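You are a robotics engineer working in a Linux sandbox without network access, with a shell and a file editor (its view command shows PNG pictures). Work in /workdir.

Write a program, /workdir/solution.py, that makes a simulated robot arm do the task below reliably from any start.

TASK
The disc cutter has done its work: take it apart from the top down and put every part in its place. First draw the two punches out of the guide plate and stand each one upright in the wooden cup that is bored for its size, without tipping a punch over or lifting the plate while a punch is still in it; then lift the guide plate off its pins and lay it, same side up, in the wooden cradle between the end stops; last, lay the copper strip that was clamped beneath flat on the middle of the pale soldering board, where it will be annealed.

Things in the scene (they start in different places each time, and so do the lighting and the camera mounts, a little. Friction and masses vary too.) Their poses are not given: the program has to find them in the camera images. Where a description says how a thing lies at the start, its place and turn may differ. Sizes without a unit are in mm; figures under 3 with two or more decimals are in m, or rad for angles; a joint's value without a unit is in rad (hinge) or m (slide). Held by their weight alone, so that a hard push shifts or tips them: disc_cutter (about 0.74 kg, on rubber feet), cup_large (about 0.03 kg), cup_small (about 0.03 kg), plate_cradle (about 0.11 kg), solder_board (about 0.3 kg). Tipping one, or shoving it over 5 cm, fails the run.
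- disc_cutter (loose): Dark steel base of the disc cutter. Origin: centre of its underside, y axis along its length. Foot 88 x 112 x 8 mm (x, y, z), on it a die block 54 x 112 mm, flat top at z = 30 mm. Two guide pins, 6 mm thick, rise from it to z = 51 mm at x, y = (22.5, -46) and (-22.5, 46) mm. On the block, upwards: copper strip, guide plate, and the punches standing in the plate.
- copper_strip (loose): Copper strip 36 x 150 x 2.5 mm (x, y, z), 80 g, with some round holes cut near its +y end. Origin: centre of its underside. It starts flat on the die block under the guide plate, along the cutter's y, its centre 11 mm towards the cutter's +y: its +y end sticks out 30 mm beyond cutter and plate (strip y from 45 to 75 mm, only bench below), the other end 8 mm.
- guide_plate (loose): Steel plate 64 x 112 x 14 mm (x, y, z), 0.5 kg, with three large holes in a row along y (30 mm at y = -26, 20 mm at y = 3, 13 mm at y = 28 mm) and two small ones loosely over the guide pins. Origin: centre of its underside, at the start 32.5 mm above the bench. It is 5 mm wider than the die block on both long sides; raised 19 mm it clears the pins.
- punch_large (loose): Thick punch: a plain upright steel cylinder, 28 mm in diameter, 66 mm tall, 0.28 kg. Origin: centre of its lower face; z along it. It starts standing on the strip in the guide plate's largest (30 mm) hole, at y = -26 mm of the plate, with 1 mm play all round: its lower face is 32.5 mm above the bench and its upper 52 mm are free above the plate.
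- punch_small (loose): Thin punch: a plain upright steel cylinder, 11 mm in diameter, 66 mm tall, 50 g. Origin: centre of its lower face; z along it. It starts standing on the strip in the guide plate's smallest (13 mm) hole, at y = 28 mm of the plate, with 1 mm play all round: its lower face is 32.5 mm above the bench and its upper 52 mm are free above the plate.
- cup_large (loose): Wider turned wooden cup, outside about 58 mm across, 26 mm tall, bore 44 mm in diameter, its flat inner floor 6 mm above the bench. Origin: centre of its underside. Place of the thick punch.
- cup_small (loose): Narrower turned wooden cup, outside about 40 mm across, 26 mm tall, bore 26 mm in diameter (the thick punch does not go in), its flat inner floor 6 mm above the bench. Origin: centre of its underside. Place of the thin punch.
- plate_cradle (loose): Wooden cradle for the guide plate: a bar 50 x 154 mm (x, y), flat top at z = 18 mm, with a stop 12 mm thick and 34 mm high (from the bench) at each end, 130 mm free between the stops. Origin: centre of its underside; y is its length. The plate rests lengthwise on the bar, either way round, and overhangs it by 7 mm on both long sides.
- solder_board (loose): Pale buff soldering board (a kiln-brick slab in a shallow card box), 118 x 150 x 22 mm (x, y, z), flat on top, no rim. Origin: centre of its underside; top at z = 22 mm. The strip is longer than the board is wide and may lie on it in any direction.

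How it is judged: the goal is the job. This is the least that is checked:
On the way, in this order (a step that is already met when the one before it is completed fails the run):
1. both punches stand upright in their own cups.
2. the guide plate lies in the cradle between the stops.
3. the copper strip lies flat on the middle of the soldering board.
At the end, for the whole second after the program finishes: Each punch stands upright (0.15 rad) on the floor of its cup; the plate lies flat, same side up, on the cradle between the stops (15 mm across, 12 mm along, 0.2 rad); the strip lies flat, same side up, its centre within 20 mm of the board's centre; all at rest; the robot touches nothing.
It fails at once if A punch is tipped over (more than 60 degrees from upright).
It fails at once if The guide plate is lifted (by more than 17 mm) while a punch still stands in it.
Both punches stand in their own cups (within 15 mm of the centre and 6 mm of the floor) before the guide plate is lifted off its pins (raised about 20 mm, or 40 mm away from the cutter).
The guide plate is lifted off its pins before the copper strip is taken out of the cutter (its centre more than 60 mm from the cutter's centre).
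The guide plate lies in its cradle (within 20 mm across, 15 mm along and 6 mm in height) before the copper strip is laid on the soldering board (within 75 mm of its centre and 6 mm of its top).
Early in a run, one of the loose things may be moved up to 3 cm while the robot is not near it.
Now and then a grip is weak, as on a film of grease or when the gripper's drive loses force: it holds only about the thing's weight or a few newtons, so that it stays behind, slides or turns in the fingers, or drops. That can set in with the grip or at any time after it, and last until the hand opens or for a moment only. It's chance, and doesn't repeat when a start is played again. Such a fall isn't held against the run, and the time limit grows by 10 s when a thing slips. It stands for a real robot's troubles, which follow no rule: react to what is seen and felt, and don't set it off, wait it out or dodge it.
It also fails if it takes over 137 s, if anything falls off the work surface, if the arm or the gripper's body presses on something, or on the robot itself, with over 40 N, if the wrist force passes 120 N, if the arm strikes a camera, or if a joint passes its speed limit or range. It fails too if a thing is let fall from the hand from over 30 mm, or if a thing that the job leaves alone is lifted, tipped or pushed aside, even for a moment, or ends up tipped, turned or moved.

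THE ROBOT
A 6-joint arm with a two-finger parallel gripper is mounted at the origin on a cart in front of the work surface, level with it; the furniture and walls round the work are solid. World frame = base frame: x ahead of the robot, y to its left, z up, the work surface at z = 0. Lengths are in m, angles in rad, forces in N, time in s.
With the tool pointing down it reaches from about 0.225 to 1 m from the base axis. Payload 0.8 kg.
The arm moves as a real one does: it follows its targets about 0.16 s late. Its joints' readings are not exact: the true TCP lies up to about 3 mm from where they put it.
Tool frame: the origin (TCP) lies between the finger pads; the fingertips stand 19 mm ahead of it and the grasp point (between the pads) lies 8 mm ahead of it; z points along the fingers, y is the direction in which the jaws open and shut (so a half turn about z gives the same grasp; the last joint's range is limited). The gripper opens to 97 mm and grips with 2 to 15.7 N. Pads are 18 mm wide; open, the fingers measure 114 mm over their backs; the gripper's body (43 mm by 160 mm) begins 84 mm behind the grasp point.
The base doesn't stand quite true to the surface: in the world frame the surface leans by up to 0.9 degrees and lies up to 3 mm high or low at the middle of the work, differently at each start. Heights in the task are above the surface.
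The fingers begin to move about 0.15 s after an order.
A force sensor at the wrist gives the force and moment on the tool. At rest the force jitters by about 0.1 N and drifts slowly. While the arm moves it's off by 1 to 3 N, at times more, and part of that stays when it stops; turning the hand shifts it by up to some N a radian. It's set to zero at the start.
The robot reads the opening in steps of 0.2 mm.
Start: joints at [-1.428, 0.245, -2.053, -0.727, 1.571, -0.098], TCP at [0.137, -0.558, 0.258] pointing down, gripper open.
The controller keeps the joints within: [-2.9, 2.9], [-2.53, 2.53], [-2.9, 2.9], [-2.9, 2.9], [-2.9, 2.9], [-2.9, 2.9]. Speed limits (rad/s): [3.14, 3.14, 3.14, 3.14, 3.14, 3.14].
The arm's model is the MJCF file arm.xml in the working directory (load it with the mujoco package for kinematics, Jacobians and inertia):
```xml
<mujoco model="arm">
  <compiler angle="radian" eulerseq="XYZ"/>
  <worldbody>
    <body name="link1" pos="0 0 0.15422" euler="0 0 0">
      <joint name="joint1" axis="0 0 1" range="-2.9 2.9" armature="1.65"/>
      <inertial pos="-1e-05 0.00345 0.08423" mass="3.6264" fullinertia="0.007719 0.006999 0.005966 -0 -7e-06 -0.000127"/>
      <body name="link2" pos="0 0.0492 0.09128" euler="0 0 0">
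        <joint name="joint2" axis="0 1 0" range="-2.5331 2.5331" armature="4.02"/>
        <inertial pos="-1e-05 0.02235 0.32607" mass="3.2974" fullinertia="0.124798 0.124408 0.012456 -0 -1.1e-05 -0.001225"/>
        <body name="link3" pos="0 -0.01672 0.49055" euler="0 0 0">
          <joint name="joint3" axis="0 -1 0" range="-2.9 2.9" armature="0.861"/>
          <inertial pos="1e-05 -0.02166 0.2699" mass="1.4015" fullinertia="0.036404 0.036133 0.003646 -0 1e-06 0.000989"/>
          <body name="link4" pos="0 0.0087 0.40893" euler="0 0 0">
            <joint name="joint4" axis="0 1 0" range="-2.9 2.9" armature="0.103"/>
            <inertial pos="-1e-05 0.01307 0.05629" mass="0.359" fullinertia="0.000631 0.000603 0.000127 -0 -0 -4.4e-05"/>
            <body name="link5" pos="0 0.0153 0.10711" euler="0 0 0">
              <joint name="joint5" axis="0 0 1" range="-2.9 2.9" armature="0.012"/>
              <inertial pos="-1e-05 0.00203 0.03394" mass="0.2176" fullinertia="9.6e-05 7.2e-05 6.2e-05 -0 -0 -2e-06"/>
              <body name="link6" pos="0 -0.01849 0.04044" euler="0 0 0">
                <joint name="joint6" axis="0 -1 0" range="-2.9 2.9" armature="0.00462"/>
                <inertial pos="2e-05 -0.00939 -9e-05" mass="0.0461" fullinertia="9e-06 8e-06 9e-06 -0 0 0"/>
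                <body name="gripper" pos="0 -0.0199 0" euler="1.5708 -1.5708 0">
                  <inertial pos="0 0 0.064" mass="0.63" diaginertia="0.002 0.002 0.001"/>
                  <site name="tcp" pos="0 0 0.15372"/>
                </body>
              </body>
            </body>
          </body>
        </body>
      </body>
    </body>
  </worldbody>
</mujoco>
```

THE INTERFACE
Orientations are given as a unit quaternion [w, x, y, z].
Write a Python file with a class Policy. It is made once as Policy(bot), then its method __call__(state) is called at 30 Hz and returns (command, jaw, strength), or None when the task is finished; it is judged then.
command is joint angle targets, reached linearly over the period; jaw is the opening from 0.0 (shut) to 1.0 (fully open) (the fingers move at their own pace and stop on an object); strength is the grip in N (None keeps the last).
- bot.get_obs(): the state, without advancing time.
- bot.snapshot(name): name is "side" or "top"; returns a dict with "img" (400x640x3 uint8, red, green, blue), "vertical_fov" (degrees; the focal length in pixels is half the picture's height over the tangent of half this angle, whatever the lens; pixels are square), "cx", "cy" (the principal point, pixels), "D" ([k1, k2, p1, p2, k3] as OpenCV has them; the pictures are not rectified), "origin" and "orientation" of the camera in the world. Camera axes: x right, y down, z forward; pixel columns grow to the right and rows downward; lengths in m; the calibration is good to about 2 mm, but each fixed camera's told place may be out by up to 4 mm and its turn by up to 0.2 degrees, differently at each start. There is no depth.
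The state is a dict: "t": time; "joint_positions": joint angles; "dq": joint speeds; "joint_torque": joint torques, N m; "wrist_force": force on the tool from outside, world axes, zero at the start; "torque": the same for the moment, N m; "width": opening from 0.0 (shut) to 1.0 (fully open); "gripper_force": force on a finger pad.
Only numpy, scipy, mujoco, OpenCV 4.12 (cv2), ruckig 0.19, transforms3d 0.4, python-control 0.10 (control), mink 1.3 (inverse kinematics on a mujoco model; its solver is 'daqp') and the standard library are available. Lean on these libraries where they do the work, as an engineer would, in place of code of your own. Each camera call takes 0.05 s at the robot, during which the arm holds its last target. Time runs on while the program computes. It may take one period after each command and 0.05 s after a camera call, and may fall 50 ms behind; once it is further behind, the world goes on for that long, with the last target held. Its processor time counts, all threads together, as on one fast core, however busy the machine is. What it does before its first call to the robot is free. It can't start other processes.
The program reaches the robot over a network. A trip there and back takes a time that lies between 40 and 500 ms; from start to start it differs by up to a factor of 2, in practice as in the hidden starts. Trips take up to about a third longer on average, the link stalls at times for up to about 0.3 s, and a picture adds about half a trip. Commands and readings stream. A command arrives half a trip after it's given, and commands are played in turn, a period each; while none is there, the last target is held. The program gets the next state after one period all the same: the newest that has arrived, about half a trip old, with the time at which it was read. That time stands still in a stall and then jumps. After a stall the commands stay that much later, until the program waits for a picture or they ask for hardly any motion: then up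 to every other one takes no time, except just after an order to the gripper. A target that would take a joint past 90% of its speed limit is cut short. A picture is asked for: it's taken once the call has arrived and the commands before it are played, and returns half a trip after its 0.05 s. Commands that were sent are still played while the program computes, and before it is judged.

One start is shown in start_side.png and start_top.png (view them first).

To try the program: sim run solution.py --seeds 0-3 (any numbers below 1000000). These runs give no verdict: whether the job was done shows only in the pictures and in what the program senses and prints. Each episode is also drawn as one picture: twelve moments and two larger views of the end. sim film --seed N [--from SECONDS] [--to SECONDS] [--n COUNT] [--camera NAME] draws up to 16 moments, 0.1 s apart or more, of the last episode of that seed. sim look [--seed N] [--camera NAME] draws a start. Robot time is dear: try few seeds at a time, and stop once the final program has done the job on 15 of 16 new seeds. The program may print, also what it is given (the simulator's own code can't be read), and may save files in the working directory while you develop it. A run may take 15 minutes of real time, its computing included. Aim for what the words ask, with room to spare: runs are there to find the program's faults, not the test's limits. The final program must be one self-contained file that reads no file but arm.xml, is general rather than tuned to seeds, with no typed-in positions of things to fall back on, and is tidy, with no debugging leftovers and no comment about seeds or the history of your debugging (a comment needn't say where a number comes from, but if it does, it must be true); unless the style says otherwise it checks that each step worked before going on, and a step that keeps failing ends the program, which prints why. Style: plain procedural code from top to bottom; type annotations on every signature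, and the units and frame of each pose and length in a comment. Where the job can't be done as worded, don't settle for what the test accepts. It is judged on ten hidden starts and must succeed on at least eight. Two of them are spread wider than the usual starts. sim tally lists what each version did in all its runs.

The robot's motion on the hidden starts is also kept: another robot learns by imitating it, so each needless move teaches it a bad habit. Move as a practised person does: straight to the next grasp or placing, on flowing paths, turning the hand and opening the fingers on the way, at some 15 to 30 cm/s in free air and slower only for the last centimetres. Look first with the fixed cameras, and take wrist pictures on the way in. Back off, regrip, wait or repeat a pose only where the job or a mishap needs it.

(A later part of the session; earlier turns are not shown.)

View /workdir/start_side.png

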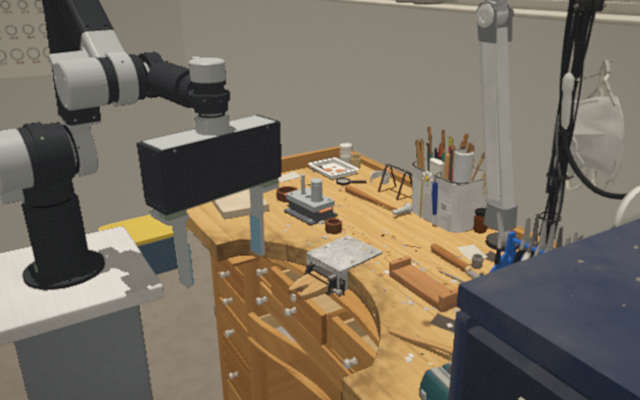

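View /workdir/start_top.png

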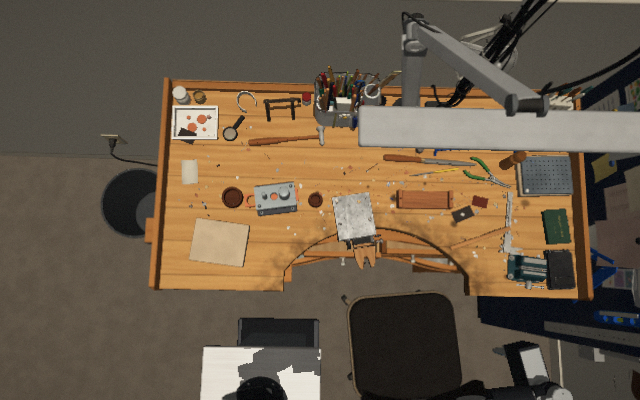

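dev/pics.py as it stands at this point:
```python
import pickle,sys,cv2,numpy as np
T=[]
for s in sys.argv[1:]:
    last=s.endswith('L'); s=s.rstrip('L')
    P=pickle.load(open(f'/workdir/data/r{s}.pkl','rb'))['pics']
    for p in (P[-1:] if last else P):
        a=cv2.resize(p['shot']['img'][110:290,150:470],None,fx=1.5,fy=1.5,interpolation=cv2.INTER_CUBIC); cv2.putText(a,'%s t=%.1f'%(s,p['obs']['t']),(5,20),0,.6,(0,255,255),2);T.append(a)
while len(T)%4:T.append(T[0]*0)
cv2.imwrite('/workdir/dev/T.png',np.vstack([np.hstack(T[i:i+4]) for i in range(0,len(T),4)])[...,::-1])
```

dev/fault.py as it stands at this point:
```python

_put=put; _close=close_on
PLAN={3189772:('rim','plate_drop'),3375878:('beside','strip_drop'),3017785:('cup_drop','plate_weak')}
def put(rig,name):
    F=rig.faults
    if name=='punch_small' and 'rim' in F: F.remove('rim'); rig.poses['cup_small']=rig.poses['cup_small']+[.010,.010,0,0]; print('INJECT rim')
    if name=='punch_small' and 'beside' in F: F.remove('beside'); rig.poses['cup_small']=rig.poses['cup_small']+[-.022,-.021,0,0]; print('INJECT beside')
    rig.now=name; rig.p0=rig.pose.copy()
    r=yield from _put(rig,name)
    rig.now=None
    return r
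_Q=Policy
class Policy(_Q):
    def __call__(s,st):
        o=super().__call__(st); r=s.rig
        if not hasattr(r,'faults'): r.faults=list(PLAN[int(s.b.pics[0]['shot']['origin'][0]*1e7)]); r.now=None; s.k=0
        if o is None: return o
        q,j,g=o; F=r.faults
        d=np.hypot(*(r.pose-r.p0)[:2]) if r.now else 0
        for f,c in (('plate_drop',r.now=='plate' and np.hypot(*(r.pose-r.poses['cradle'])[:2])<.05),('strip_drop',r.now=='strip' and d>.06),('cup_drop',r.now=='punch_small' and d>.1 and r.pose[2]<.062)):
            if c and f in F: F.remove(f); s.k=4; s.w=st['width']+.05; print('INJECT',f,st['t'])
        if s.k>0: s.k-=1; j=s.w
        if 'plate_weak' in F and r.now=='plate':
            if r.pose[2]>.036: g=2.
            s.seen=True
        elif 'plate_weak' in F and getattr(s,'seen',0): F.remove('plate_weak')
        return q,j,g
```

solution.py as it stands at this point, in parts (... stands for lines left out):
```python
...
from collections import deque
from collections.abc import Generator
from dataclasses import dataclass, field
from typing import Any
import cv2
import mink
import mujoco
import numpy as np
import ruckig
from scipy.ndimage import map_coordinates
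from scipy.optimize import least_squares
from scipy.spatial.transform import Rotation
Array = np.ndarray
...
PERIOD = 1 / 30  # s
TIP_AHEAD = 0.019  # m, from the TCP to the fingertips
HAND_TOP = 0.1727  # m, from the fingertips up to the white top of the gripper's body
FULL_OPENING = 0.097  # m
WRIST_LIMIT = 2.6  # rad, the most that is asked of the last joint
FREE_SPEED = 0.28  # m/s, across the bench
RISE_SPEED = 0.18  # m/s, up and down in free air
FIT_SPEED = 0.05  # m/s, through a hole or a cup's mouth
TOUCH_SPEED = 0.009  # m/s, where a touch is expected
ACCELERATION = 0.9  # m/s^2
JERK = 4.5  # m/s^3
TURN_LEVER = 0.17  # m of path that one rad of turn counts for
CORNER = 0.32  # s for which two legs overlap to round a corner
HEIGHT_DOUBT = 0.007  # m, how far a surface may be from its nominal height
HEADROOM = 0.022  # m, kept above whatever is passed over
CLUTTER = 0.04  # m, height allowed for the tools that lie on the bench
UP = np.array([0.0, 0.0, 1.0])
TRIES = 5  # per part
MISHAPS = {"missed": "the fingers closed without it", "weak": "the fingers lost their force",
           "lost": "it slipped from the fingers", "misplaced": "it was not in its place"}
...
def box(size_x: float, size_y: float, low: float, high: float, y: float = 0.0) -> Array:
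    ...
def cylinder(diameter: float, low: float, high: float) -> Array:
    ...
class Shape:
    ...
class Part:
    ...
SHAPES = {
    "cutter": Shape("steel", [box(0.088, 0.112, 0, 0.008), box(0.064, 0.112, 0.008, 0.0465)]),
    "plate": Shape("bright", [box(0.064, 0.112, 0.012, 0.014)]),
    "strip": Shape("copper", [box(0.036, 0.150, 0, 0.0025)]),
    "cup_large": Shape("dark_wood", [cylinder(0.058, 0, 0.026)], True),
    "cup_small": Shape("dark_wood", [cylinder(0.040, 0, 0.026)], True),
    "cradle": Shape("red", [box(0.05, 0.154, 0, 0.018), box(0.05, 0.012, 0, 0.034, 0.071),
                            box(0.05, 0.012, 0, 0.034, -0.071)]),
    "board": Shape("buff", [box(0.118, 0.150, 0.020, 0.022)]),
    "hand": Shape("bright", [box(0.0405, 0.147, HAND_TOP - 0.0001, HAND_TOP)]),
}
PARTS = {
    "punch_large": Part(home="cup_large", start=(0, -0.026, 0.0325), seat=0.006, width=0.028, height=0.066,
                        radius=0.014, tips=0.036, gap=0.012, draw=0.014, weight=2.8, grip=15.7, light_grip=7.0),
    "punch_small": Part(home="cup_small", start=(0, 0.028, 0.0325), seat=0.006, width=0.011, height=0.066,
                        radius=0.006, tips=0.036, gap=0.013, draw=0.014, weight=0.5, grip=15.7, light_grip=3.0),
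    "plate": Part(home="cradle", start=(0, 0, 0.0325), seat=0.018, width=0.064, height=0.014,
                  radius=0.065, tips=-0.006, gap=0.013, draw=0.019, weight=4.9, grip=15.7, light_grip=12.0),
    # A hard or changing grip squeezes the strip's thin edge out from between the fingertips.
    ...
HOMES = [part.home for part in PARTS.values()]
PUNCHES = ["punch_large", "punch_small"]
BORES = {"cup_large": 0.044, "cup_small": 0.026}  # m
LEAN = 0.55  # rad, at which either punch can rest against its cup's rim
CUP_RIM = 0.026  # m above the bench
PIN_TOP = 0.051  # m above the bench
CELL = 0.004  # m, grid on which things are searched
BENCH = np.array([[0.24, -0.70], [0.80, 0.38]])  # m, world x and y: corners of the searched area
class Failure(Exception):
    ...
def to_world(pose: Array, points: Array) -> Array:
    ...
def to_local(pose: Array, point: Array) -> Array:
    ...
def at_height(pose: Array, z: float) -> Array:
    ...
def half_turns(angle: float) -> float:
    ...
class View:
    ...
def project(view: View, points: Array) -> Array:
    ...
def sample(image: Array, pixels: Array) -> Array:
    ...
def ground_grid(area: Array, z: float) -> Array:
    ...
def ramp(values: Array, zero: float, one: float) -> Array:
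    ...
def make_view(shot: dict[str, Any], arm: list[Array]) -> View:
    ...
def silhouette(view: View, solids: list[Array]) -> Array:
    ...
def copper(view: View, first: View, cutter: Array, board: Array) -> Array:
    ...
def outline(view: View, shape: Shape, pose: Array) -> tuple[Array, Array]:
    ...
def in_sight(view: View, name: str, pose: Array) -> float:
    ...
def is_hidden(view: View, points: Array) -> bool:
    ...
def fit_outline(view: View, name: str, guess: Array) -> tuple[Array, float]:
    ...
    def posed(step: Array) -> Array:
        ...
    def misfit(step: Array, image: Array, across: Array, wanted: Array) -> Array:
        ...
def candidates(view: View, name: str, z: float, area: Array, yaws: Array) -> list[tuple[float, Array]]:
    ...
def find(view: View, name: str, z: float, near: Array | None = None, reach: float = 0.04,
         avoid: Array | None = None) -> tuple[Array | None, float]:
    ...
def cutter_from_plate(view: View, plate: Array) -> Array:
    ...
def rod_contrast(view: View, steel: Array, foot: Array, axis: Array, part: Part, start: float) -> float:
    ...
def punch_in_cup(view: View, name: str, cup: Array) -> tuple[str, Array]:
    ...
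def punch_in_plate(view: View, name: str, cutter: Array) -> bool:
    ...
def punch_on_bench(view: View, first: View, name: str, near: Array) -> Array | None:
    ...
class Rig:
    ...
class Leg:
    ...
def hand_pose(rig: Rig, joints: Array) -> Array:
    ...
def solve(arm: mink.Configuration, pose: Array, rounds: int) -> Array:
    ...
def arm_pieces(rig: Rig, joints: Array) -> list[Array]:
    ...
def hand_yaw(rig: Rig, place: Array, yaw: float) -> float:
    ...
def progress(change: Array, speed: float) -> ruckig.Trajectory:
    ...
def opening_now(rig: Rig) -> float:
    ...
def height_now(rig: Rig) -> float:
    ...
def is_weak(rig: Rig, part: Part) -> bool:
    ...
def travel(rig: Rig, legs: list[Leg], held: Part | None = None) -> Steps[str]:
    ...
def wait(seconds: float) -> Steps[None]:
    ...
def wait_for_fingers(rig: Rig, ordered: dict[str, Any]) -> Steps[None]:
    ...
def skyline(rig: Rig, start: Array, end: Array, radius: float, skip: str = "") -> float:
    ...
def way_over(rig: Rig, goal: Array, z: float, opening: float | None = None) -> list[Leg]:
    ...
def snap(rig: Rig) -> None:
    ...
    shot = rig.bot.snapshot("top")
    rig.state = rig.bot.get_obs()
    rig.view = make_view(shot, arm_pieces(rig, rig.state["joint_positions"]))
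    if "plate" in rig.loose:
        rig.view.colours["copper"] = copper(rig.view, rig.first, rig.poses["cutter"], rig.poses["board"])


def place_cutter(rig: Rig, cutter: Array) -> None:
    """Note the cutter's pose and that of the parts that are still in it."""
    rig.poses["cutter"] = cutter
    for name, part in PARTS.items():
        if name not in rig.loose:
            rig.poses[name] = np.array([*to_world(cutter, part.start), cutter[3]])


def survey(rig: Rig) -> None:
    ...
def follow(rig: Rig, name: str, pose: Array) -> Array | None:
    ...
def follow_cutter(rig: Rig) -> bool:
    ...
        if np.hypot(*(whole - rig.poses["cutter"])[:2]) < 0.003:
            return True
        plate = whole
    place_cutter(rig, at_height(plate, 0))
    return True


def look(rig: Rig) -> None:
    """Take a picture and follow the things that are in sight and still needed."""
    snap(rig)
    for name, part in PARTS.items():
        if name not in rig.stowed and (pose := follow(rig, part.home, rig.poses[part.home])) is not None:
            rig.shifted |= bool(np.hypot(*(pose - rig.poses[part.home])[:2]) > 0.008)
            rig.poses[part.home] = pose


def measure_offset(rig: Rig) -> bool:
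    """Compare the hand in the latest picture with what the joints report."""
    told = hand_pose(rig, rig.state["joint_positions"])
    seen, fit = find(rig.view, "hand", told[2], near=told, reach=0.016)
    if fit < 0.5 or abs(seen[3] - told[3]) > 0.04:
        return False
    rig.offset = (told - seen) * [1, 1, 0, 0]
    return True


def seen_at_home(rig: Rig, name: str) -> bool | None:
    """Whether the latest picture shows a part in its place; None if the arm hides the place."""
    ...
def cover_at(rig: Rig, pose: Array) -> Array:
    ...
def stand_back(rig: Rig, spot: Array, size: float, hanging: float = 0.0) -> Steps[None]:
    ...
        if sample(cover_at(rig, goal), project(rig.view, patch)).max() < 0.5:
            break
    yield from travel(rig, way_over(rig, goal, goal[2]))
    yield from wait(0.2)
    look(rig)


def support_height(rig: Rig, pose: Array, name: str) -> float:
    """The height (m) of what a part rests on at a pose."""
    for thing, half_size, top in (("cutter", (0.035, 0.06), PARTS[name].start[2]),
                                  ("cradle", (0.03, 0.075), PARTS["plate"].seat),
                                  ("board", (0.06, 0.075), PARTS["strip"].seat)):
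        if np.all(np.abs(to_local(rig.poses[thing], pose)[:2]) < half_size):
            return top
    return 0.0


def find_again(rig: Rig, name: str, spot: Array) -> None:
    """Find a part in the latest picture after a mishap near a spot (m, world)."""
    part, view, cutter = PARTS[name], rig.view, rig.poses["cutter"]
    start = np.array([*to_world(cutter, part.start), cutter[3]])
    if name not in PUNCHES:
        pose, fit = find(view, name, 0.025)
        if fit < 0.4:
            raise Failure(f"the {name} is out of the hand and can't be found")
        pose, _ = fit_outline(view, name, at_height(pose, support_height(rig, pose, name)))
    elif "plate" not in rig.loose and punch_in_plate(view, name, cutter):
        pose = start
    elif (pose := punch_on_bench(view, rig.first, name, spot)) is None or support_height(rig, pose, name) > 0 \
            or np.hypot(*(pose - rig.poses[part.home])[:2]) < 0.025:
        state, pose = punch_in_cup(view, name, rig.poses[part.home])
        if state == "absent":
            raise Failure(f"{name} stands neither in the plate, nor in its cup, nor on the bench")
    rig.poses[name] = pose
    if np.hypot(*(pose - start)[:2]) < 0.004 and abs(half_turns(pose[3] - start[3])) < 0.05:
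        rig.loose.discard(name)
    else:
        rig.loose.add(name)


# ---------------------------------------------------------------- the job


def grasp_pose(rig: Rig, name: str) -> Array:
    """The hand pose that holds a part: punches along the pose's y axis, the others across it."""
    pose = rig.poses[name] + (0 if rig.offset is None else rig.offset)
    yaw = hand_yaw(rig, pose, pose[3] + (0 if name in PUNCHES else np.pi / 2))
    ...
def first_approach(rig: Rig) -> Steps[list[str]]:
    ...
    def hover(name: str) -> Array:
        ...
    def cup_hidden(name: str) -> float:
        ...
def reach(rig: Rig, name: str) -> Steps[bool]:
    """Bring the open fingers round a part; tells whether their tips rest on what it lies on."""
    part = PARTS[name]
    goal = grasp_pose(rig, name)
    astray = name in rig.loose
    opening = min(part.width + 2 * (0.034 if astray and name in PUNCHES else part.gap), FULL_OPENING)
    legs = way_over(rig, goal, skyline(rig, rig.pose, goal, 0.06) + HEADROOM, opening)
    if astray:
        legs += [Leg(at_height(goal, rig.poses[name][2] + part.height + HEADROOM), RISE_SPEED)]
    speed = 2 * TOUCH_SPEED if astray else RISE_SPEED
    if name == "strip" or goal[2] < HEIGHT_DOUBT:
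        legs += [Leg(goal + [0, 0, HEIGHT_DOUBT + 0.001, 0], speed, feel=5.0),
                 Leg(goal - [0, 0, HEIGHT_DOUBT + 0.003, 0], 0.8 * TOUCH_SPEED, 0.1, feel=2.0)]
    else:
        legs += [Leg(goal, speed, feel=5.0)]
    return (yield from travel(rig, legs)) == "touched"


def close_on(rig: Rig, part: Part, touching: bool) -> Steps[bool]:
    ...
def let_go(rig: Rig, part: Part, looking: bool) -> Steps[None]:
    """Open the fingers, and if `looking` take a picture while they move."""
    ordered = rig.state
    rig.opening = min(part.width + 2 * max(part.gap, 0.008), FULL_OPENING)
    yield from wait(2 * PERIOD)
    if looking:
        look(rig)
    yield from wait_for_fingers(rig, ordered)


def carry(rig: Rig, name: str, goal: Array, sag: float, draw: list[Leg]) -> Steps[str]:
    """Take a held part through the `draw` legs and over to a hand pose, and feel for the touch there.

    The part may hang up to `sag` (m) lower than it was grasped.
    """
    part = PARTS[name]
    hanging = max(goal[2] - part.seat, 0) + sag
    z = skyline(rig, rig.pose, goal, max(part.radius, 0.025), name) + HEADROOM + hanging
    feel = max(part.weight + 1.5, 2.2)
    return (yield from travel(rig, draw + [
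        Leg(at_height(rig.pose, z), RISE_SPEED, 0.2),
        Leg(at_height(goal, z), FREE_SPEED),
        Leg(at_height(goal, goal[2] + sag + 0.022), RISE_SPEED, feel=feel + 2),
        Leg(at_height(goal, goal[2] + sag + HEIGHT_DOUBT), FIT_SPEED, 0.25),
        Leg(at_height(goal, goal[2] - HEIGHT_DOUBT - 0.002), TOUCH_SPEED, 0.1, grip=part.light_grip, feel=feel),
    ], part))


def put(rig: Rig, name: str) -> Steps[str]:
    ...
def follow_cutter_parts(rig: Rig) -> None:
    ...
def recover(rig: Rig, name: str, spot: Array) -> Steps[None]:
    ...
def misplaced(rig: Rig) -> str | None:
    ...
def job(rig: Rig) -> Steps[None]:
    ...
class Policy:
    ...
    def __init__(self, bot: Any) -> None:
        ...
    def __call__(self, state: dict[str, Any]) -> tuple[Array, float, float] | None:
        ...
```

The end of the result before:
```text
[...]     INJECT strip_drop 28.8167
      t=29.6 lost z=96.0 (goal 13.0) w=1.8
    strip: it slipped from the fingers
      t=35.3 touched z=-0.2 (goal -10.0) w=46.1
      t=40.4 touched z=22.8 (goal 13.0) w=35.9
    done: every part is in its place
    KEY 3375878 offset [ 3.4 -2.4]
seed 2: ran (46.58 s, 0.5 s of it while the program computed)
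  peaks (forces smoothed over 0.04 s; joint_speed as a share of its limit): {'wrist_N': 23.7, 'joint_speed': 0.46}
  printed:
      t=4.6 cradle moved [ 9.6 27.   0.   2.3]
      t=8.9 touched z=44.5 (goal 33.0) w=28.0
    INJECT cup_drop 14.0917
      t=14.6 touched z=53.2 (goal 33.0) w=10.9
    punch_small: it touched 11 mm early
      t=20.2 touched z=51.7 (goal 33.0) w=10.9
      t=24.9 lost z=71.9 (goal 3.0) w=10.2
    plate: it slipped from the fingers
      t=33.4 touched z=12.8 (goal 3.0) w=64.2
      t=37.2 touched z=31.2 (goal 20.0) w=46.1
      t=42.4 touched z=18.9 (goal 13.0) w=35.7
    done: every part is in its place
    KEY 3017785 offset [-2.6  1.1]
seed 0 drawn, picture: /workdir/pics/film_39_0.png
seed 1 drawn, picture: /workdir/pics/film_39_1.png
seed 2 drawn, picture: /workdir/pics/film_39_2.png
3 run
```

```bash
cd /workdir/dev; python - <<'E'
import pickle,cv2,numpy as np
T=[]
for s,idx in((0,range(4,14)),(1,range(4,14)),(2,range(4,12))):
    P=pickle.load(open(f'/workdir/data/f{s}.pkl','rb'))['pics']
    for i in idx:
        if i>=len(P): continue
        p=P[i]; a=cv2.resize(p['shot']['img'][110:290,150:470],None,fx=1.5,fy=1.5,interpolation=cv2.INTER_CUBIC); cv2.putText(a,'%s t=%.1f'%(s,p['obs']['t']),(5,20),0,.6,(0,255,255),2);T.append(a)
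while len(T)%4:T.append(T[0]*0)
cv2.imwrite('/workdir/dev/T.png',np.vstack([np.hstack(T[i:i+4]) for i in range(0,len(T),4)])[...,::-1])
E
```

View /workdir/dev/T.png

View /workdir/pics/film_39_0.png

View /workdir/pics/film_39_1.png

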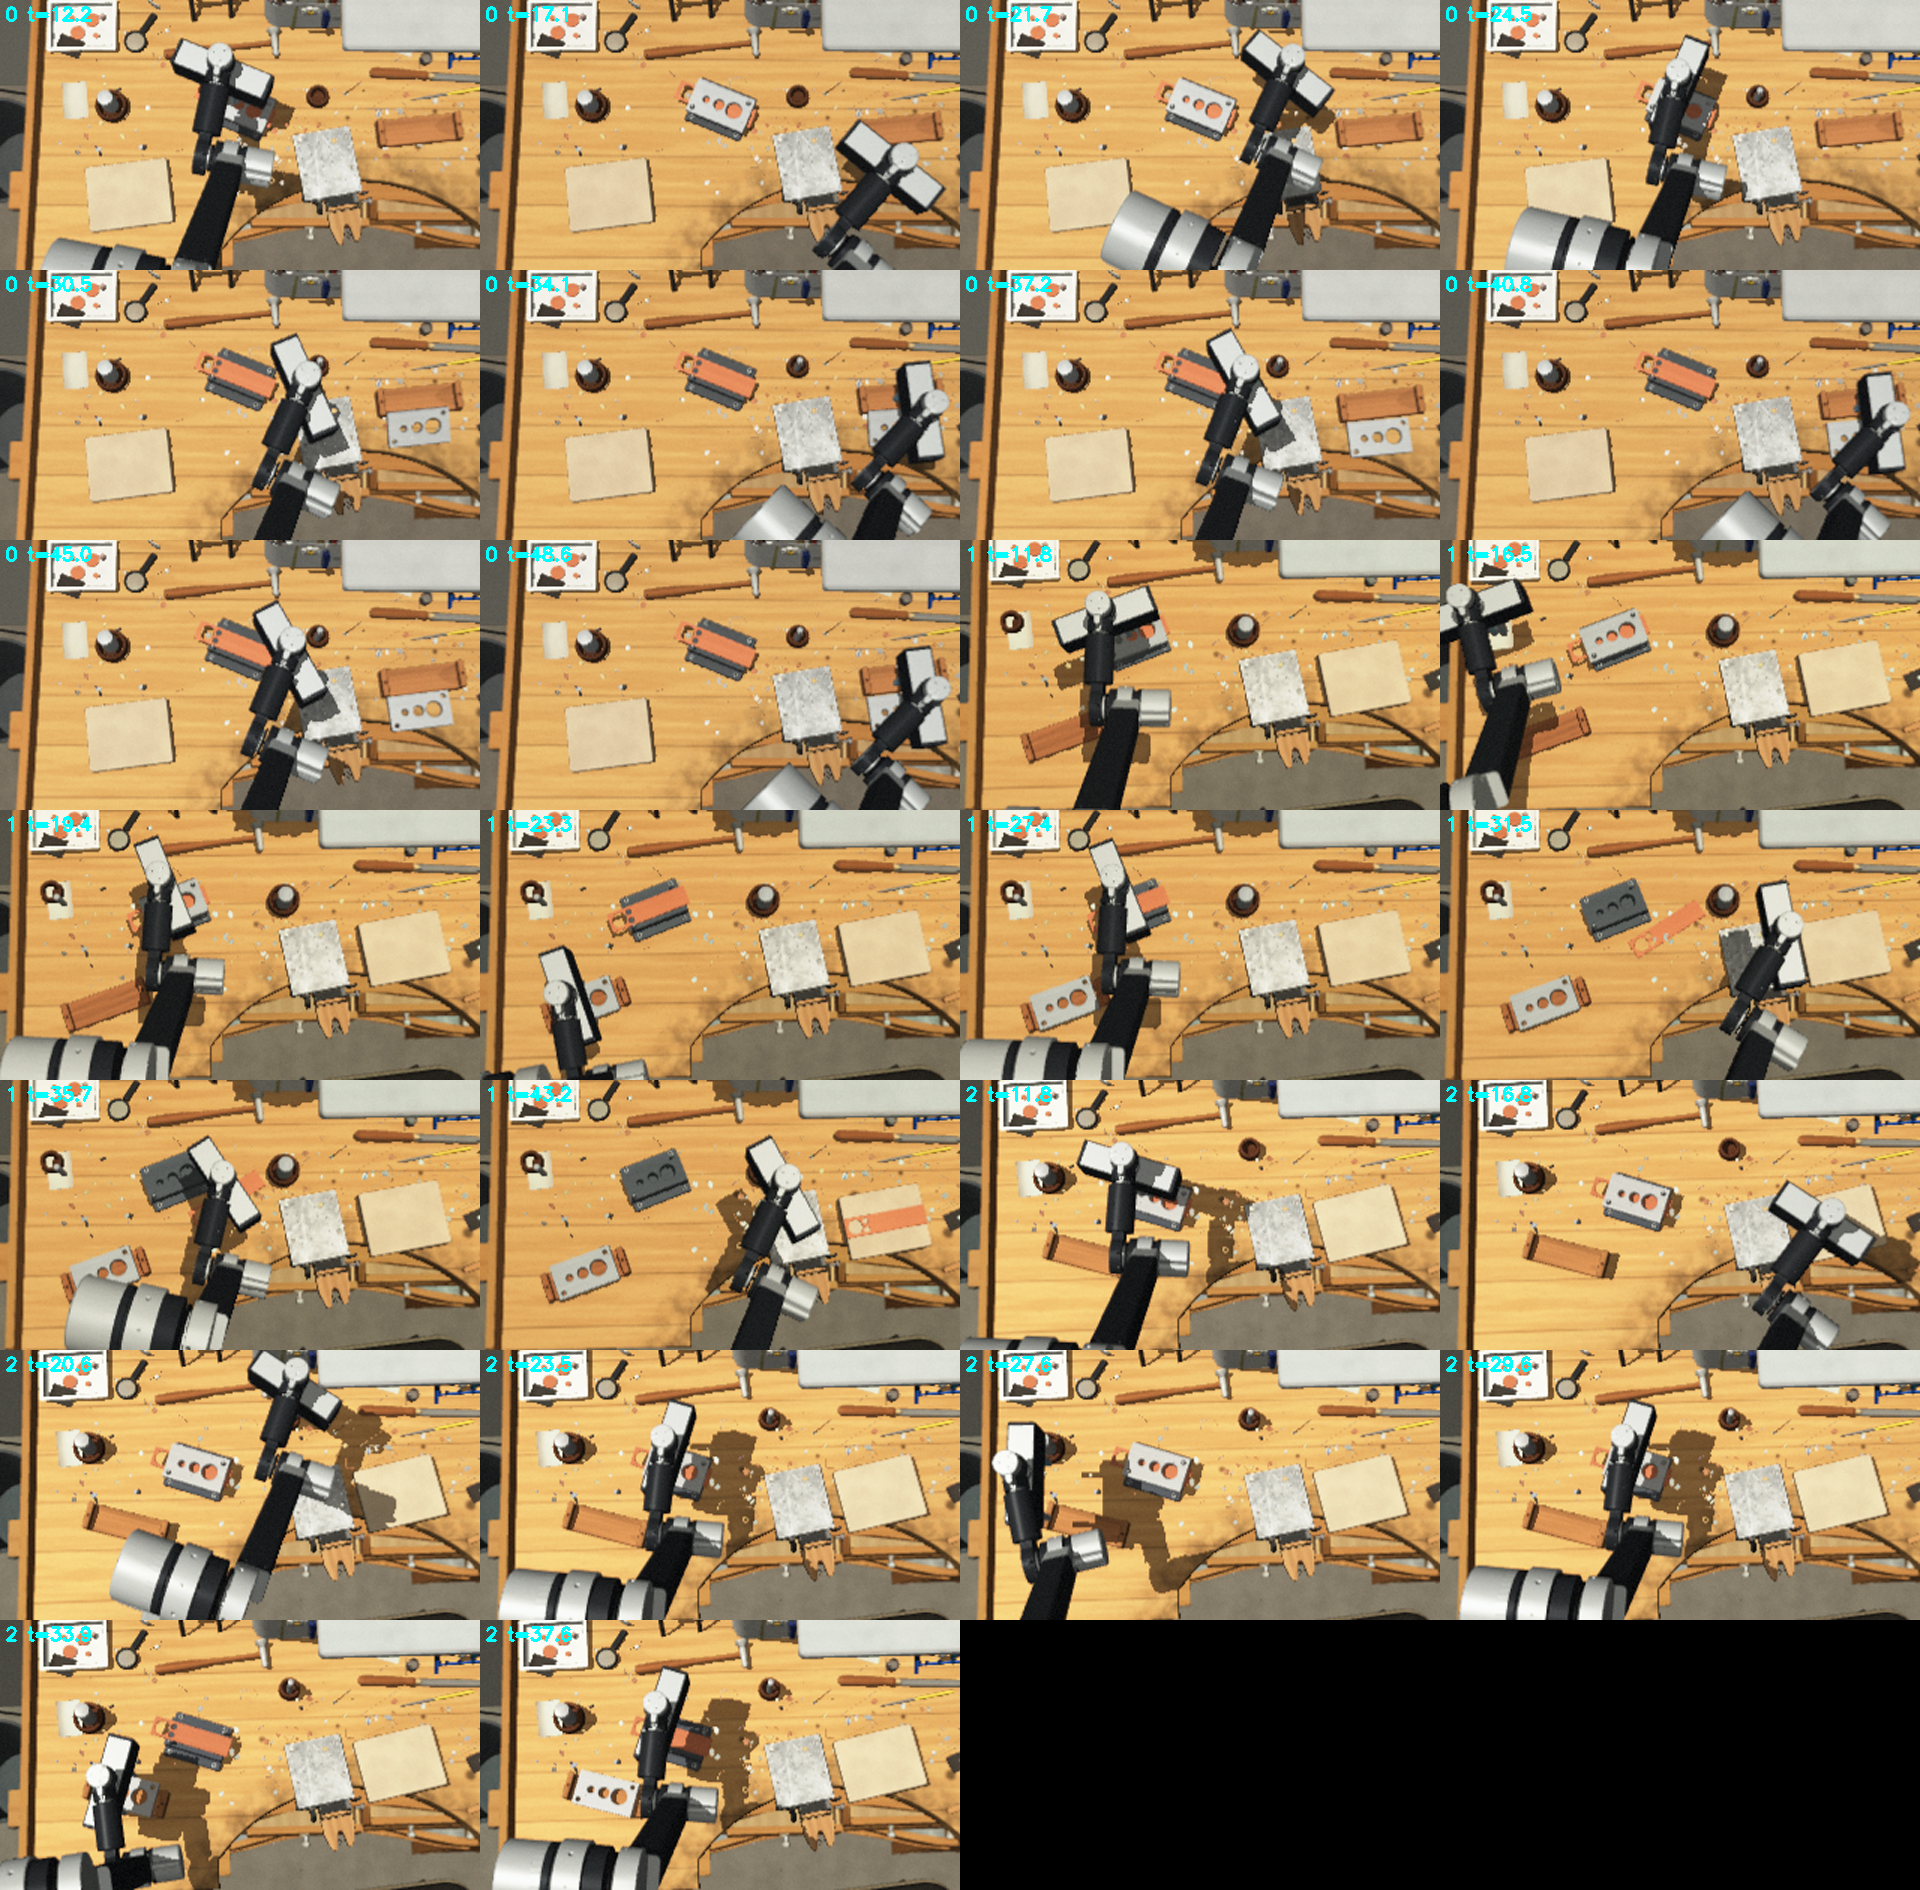

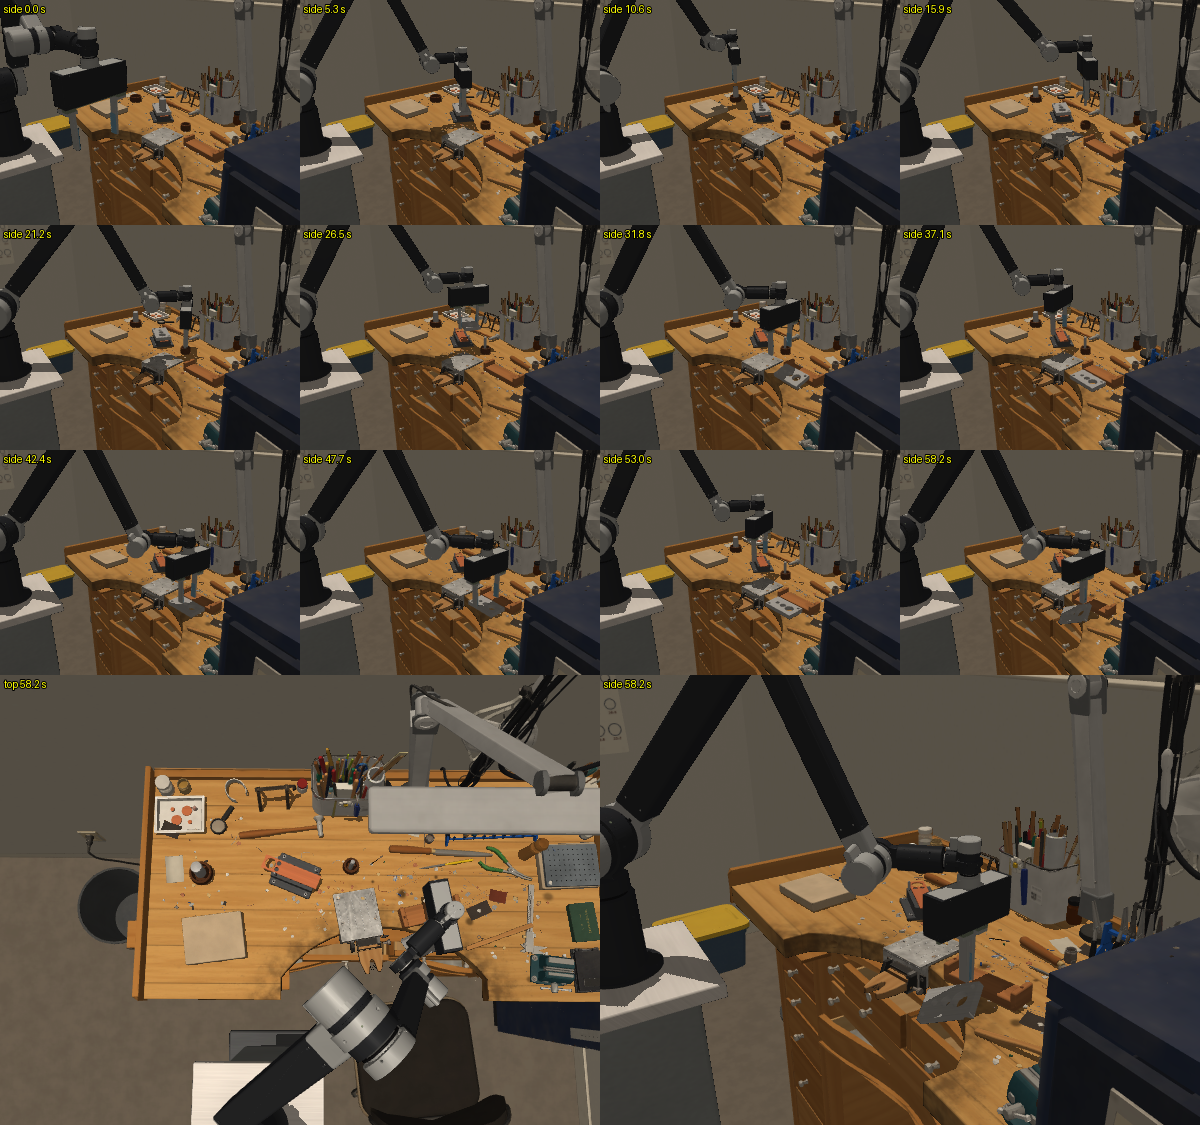

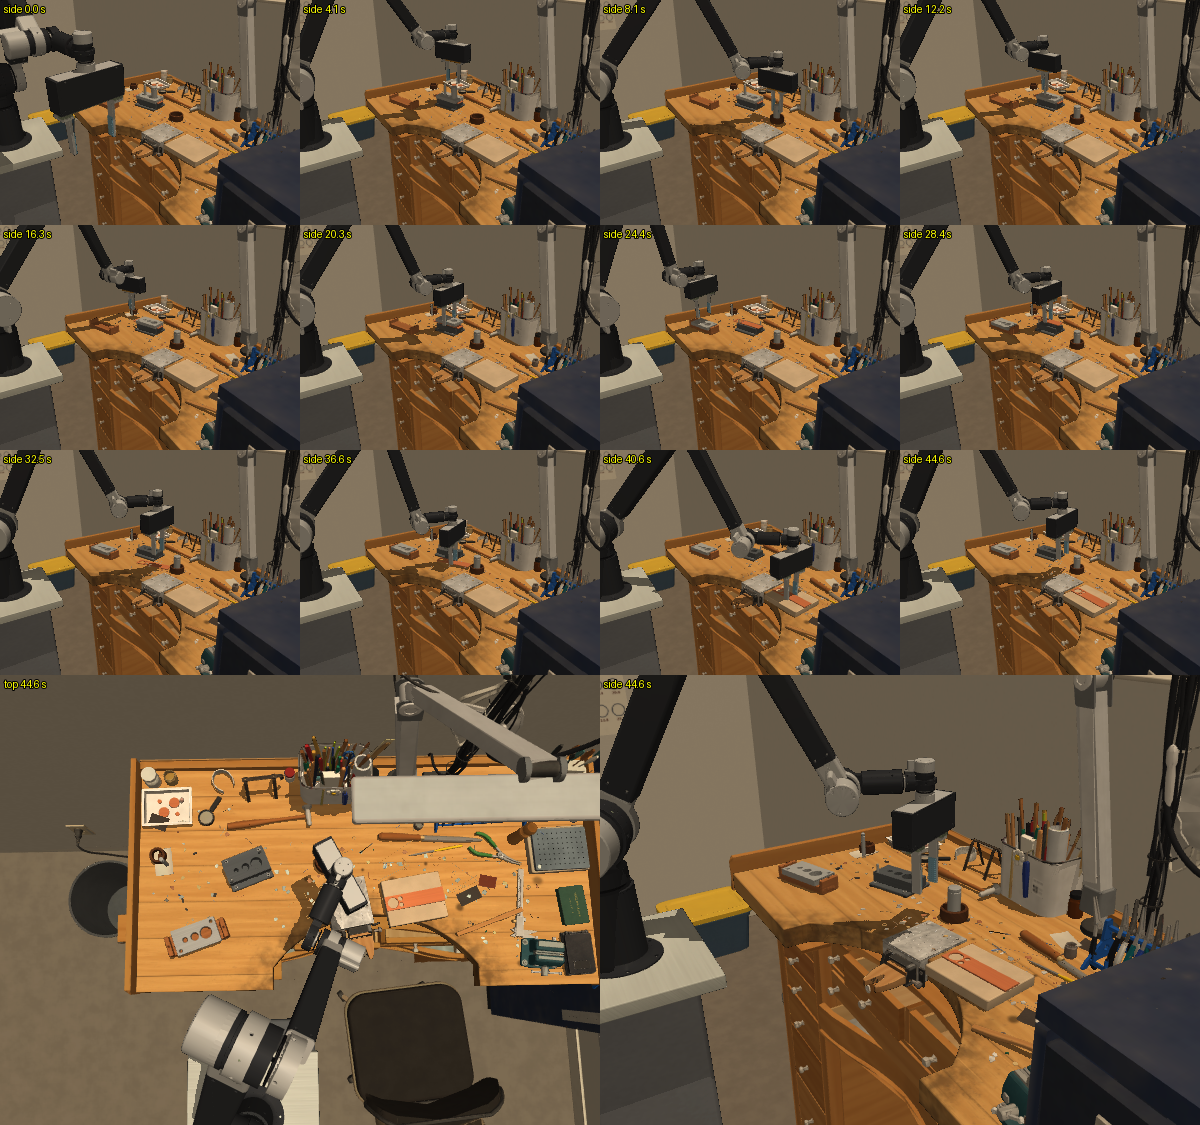

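```bash
cd /workdir; python - <<'E'
s=open('solution.py').read()
def rep(a,b):
    global s
    assert s.count(a)==1,a
    s=s.replace(a,b)
def between(a,b,new):
    global s
    i=s.index(a); j=s.index(b,i); s=s[:i]+new+s[j:]
between("def look(","def measure_offset",'''def look(rig: Rig) -> None:
    """Take a picture and follow the homes that are in sight and still matter."""
    snap(rig)
    for name, part in PARTS.items():
        last, pose = rig.poses[part.home], None
        if name not in rig.stowed:
            pose = follow(rig, part.home, last)
        elif name in PUNCHES and "strip" not in rig.loose and in_sight(rig.view, part.home, last) > 0.9:
            pose, fit = find(rig.view, part.home, 0.0, near=last)  # its punch spoils part of the outline
            pose = pose if fit > 0.5 else None
        if pose is not None:
            rig.shifted |= bool(np.hypot(*(pose - last)[:2]) > 0.008)
            rig.poses[part.home] = pose


''')
rep("goal[2] - HEIGHT_DOUBT - 0.002","goal[2] - 2 * HEIGHT_DOUBT")
rep("min(part.width + 2 * max(part.gap, 0.008), FULL_OPENING)","part.width + 2 * RELEASE_GAP")
rep('''CLUTTER =''','''RELEASE_GAP = 0.011  # m, between each finger and a part that it has let go of
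CLUTTER =''')
between("def support_height","def find_again",'''def support_height(rig: Rig, point: Array, margin: float = 0.0) -> float:
    """The height (m) of the cutter's die, the cradle, the board or else the bench at a world point (m).

    Each counts as wider by `margin` (m).
    """
    for thing, half_size, top in (("cutter", (0.035, 0.056), PARTS["strip"].start[2]),
                                  ("cradle", (0.025, 0.077), PARTS["plate"].seat),
                                  ("board", (0.059, 0.075), PARTS["strip"].seat)):
        if np.all(np.abs(to_local(rig.poses[thing], point)[:2]) < np.add(half_size, margin)):
            return top
    return 0.0


def free_grasp(rig: Rig, name: str) -> Array:
    """The pose nearest the middle of a dropped plate or strip at which both fingers have room."""
    part, pose = PARTS[name], rig.poses[name]
    across = part.width / 2 + NARROW_GAP + 0.004  # m, to the middle of an open finger
    for along in (0, 0.008, -0.008, 0.016, -0.016):
        fingers = to_world(pose, [[-across, along, 0], [across, along, 0]])
        if max(support_height(rig, finger, 0.003) for finger in fingers) < pose[2] + part.height / 2:
            return np.array([*fingers.mean(0), pose[3]])
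    raise Failure(f"the {name} has fallen where a finger can't get beside it")


''')
between("def free_grasp","def find_again",'''def fingers_fit(rig: Rig, name: str) -> bool:
    """Whether there is room for a finger on both sides of the plate or the strip."""
    part, pose = PARTS[name], rig.poses[name]
    across = part.width / 2 + NARROW_GAP + 0.004  # m, to the middle of an open finger
    return all(support_height(rig, finger, 0.002) < pose[2] + part.height / 2
               for finger in to_world(pose, [[-across, 0, 0], [across, 0, 0]]))


''')
rep('''CLUTTER =''','''NARROW_GAP = 0.005  # m, the same on the way to a dropped plate or strip
CLUTTER =''')
between("def find_again","# ---------------------------------------------------------------- the job",'''def find_punch(rig: Rig, name: str, spot: Array) -> Array:
    """The pose of a punch that is in its hole, on the bench near a spot (m, world) or in its cup."""
    part, cutter = PARTS[name], rig.poses["cutter"]
    cup = rig.poses[part.home]
    if "plate" not in rig.loose and punch_in_plate(rig.view, name, cutter):
        return start_pose(cutter, part)
    pose = punch_on_bench(rig.view, rig.first, name, spot)
    if pose is not None and np.hypot(*(pose - cup)[:2]) > BORES[part.home] / 2 + part.width / 2:
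        away = (pose - cup)[:2]
        return np.array([*pose[:3], np.arctan2(away[1], away[0]) + np.pi / 2 * (np.hypot(*away) > 0.08)])
    state, pose = punch_in_cup(rig.view, name, cup)
    if state == "absent":
        raise Failure(f"{name} stands neither in the plate, nor in its cup, nor on the bench")
    return pose


def find_again(rig: Rig, name: str, spot: Array) -> None:
    """Find a part in the latest picture after a mishap near a spot (m, world)."""
    start = start_pose(rig.poses["cutter"], PARTS[name])
    if name in PUNCHES:
        pose = find_punch(rig, name, spot)
    else:
        pose, fit = find(rig.view, name, 0.025)
        if fit < 0.4:
            raise Failure(f"the {name} is out of the hand and can't be found")
        pose, _ = fit_outline(rig.view, name, at_height(pose, support_height(rig, pose)))
    rig.poses[name] = pose
    if np.hypot(*(pose - start)[:2]) < 0.004 and abs(half_turns(pose[3] - start[3])) < 0.05:
        rig.poses[name] = at_height(pose, start[2])
        rig.loose.discard(name)
        return
    rig.loose.add(name)
    if name not in PUNCHES and not fingers_fit(rig, name):
        raise Failure(f"the {name} has fallen where a finger can't get beside it")


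''')
rep('''        return np.array([*pose[:3], np.arctan2(away[1], away[0]) + np.pi / 2 * (np.hypot(*away) > 0.08)])''','''        return np.array([*pose[:3], np.arctan2(away[1], away[0])])  # turned so that the fingers miss the cup''')
rep('''def place_cutter''','''def start_pose(cutter: Array, part: Part) -> Array:
    """A part's pose while it is in the cutter."""
    return np.array([*to_world(cutter, part.start), cutter[3]])


def place_cutter''')
rep("rig.poses[name] = np.array([*to_world(cutter, part.start), cutter[3]])","rig.poses[name] = start_pose(cutter, part)")
rep('''    opening = min(part.width + 2 * (0.034 if astray and name in PUNCHES else part.gap), FULL_OPENING)
''','''    gap = (LEANING_GAP if name in PUNCHES else NARROW_GAP) if astray else part.gap
    opening = min(part.width + 2 * gap, FULL_OPENING)
''')
rep('''CLUTTER =''','''LEANING_GAP = 0.034  # m, the same on the way to a dropped punch, which may lean
CLUTTER =''')
open('solution.py','w').write(s)
E
python - <<'E'
import pickle,numpy as np
for s in (4,7,8,11,9,10,5):
    L=pickle.load(open(f'/workdir/data/r{s}.pkl','rb'))['log']; m=np.array([l[3] for l in L]); jaw=np.array([l[2] for l in L])
    cl=[i for i in range(1,len(L)) if jaw[i]==0 and jaw[i-1]>0]; op=[i for i in range(1,len(L)) if jaw[i]>0 and jaw[i-1]==0]
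    o=''
    for k,(i,h) in enumerate(zip(cl,(30,30,20,3))):
        p=L[i][1].copy(); j=i+6
        z0=m[i+8,2]
        while m[j,2]<z0+(h+7)/1e3: j-=1
        a=np.hypot(*(m[j]-p)[:2]); j=i+8
        while m[j,2]<z0+(14,14,19,3)[k]/1e3: j+=1
        o+=' pick%d in %.1f drawn %.1f|'%(k,a*1e3,1e3*np.hypot(*(m[j]-p)[:2]))
    for k,(i,h) in enumerate(zip(op,(30,30,20,3))):
        p=L[i][1]; j=i
        while m[j,2]<m[i,2]+.020: j-=1
        a=np.hypot(*(m[j]-p)[:2]); j=i
        while j<len(m)-1 and m[j,2]<m[i,2]+(h+2)/1e3: j+=1
        o+=' put%d rim %.1f out %.1f|'%(k,a*1e3,1e3*np.hypot(*(m[j]-p)[:2]))
    print(s,o)
E
```

```text
4  pick0 in 0.6 drawn 2.5| pick1 in 2.5 drawn 3.2| pick2 in 3.4 drawn 1.9| pick3 in 1.2 drawn 0.7| put0 rim 2.5 out 3.4| put1 rim 2.1 out 2.7| put2 rim 1.0 out 0.1| put3 rim 1.6 out 0.4|
7  pick0 in 2.9 drawn 3.1| pick1 in 3.7 drawn 3.7| pick2 in 5.2 drawn 1.8| pick3 in 1.6 drawn 0.4| put0 rim 2.2 out 2.9| put1 rim 2.6 out 2.5| put2 rim 1.8 out 0.1| put3 rim 1.6 out 0.5|
8  pick0 in 1.0 drawn 2.7| pick1 in 2.4 drawn 3.0| pick2 in 4.0 drawn 1.7| pick3 in 1.4 drawn 0.9| put0 rim 1.8 out 2.9| put1 rim 2.8 out 2.3| put2 rim 1.6 out 0.2| put3 rim 1.2 out 0.4|
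11  pick0 in 1.1 drawn 2.8| pick1 in 3.4 drawn 3.5| pick2 in 4.3 drawn 1.6| pick3 in 0.7 drawn 1.5| put0 rim 1.5 out 3.3| put1 rim 1.7 out 3.4| put2 rim 1.4 out 0.2| put3 rim 1.2 out 0.6|
9  pick0 in 5.0 drawn 3.2| pick1 in 2.5 drawn 4.2| pick2 in 6.4 drawn 1.4| pick3 in 0.8 drawn 1.7| put0 rim 2.8 out 3.3| put1 rim 2.1 out 2.6| put2 rim 1.0 out 0.1| put3 rim 0.4 out 0.3|
10  pick0 in 3.0 drawn 3.2| pick1 in 1.7 drawn 4.0| pick2 in 5.5 drawn 1.2| pick3 in 0.7 drawn 1.5| put0 rim 2.3 out 3.7| put1 rim 2.7 out 2.4| put2 rim 1.4 out 0.2| put3 rim 0.4 out 0.2|
5  pick0 in 0.9 drawn 3.1| pick1 in 2.3 drawn 2.9| pick2 in 3.3 drawn 1.9| pick3 in 0.9 drawn 1.4| put0 rim 2.1 out 2.4| put1 rim 2.7 out 2.8| put2 rim 1.8 out 0.5| put3 rim 0.5 out 0.3|
```

```bash
cd /workdir; python - <<'E'
s=open('solution.py').read()
def rep(a,b):
    global s
    assert s.count(a)==1,a
    s=s.replace(a,b)
rep("goal[2] + sag + 0.022","goal[2] + sag + 0.03")
rep("> BORES[part.home] / 2 + part.width / 2:","> (BORES[part.home] + part.width) / 2 + 0.005:")
open('solution.py','w').write(s)
f=open('dev/fault.py').read()
f=f.replace("PLAN={3189772:('rim','plate_drop'),3375878:('beside','strip_drop'),3017785:('cup_drop','plate_weak')}","""PLAN={3189772:('lean','early_weak'),3375878:('beside','plate_drop')}
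_lg=let_go
def let_go(rig,part,looking):
    if 'lean' in rig.faults and part.home=='cup_small':
        rig.faults.remove('lean'); print('INJECT lean'); yield from _travel(rig,[Leg(np.r_[to_world(rig.pose,[-.016,0,-.003]),rig.pose[3]],.02)])
        yield from wait(.4)
    yield from _lg(rig,part,looking)""")
f=f.replace("np.hypot(*(r.pose-r.poses['cradle'])[:2])<.05","d>.17")
f=f.replace("        return q,j,g","""        if 'early_weak' in F and 'punch_small' in r.stowed and 'lean' not in F and st['t']>30:
            if r.opening==0 and .6<st['width']<.95: g=5.; s.ew=1
            elif getattr(s,'ew',0) and r.opening>0: F.remove('early_weak')
        return q,j,g""").replace("        if 'early_weak' in F and 'punch_small' in r.stowed and 'lean' not in F and st['t']>30:","        if 'early_weak' in F and st['t']>26:")
open('dev/fault.py','w').write(f)
E
bash dev/runf.sh 0-1
```

```text
seed 0: ran (43.37 s, 0.78 s of it while the program computed)
  peaks (forces smoothed over 0.04 s; joint_speed as a share of its limit): {'wrist_N': 8.78, 'joint_speed': 0.46}
  printed:
      t=4.5 cup_small moved [ 9.  12.1  0.   0. ]
      t=9.2 touched z=44.3 (goal 28.0) w=28.0
      t=16.2 touched z=40.5 (goal 28.0) w=10.9
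    INJECT lean
      t=20.5 cup_small moved [-4.2  1.5  0.   0. ]
    punch_small: it was not in its place
      t=30.6 weak z=57.3 (goal 28.0) w=10.9
    punch_small: the fingers lost their force
      t=34.1 weak z=56.9 (goal 28.0) w=10.9
    punch_small: the fingers lost their force
      t=37.6 weak z=56.8 (goal 28.0) w=10.9
    punch_small: the fingers lost their force
      t=40.9 weak z=56.4 (goal 28.0) w=10.9
    punch_small: the fingers lost their force
    stopped: punch_small failed 5 times; the last time the fingers lost their force
    KEY 3189772 offset [-2.   1.6]
seed 1: ran (37.51 s, 0.78 s of it while the program computed)
  peaks (forces smoothed over 0.04 s; joint_speed as a share of its limit): {'wrist_N': 21.67, 'joint_speed': 0.41}
  printed:
      t=4.8 cup_large moved [ -9.5 -18.4   0.    0. ]
      t=8.8 touched z=42.2 (goal 28.0) w=28.0
    INJECT beside
      t=12.1 cup_small moved [-22. -21.   0.   0.]
      t=16.3 touched z=35.8 (goal 28.0) w=10.9
      t=19.3 cup_small moved [21.8 20.6  0.   0. ]
    INJECT plate_drop 21.2583
      t=22.1 lost z=55.3 (goal -2.0) w=23.4
    plate: it slipped from the fingers
      t=27.9 touched z=29.6 (goal 20.0) w=46.1
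      t=33.3 touched z=22.8 (goal 8.0) w=35.9
    done: every part is in its place
    KEY 3375878 offset [ 3.4 -2.3]
seed 0 drawn, picture: /workdir/pics/film_41_0.png
seed 1 drawn, picture: /workdir/pics/film_41_1.png
2 run
```

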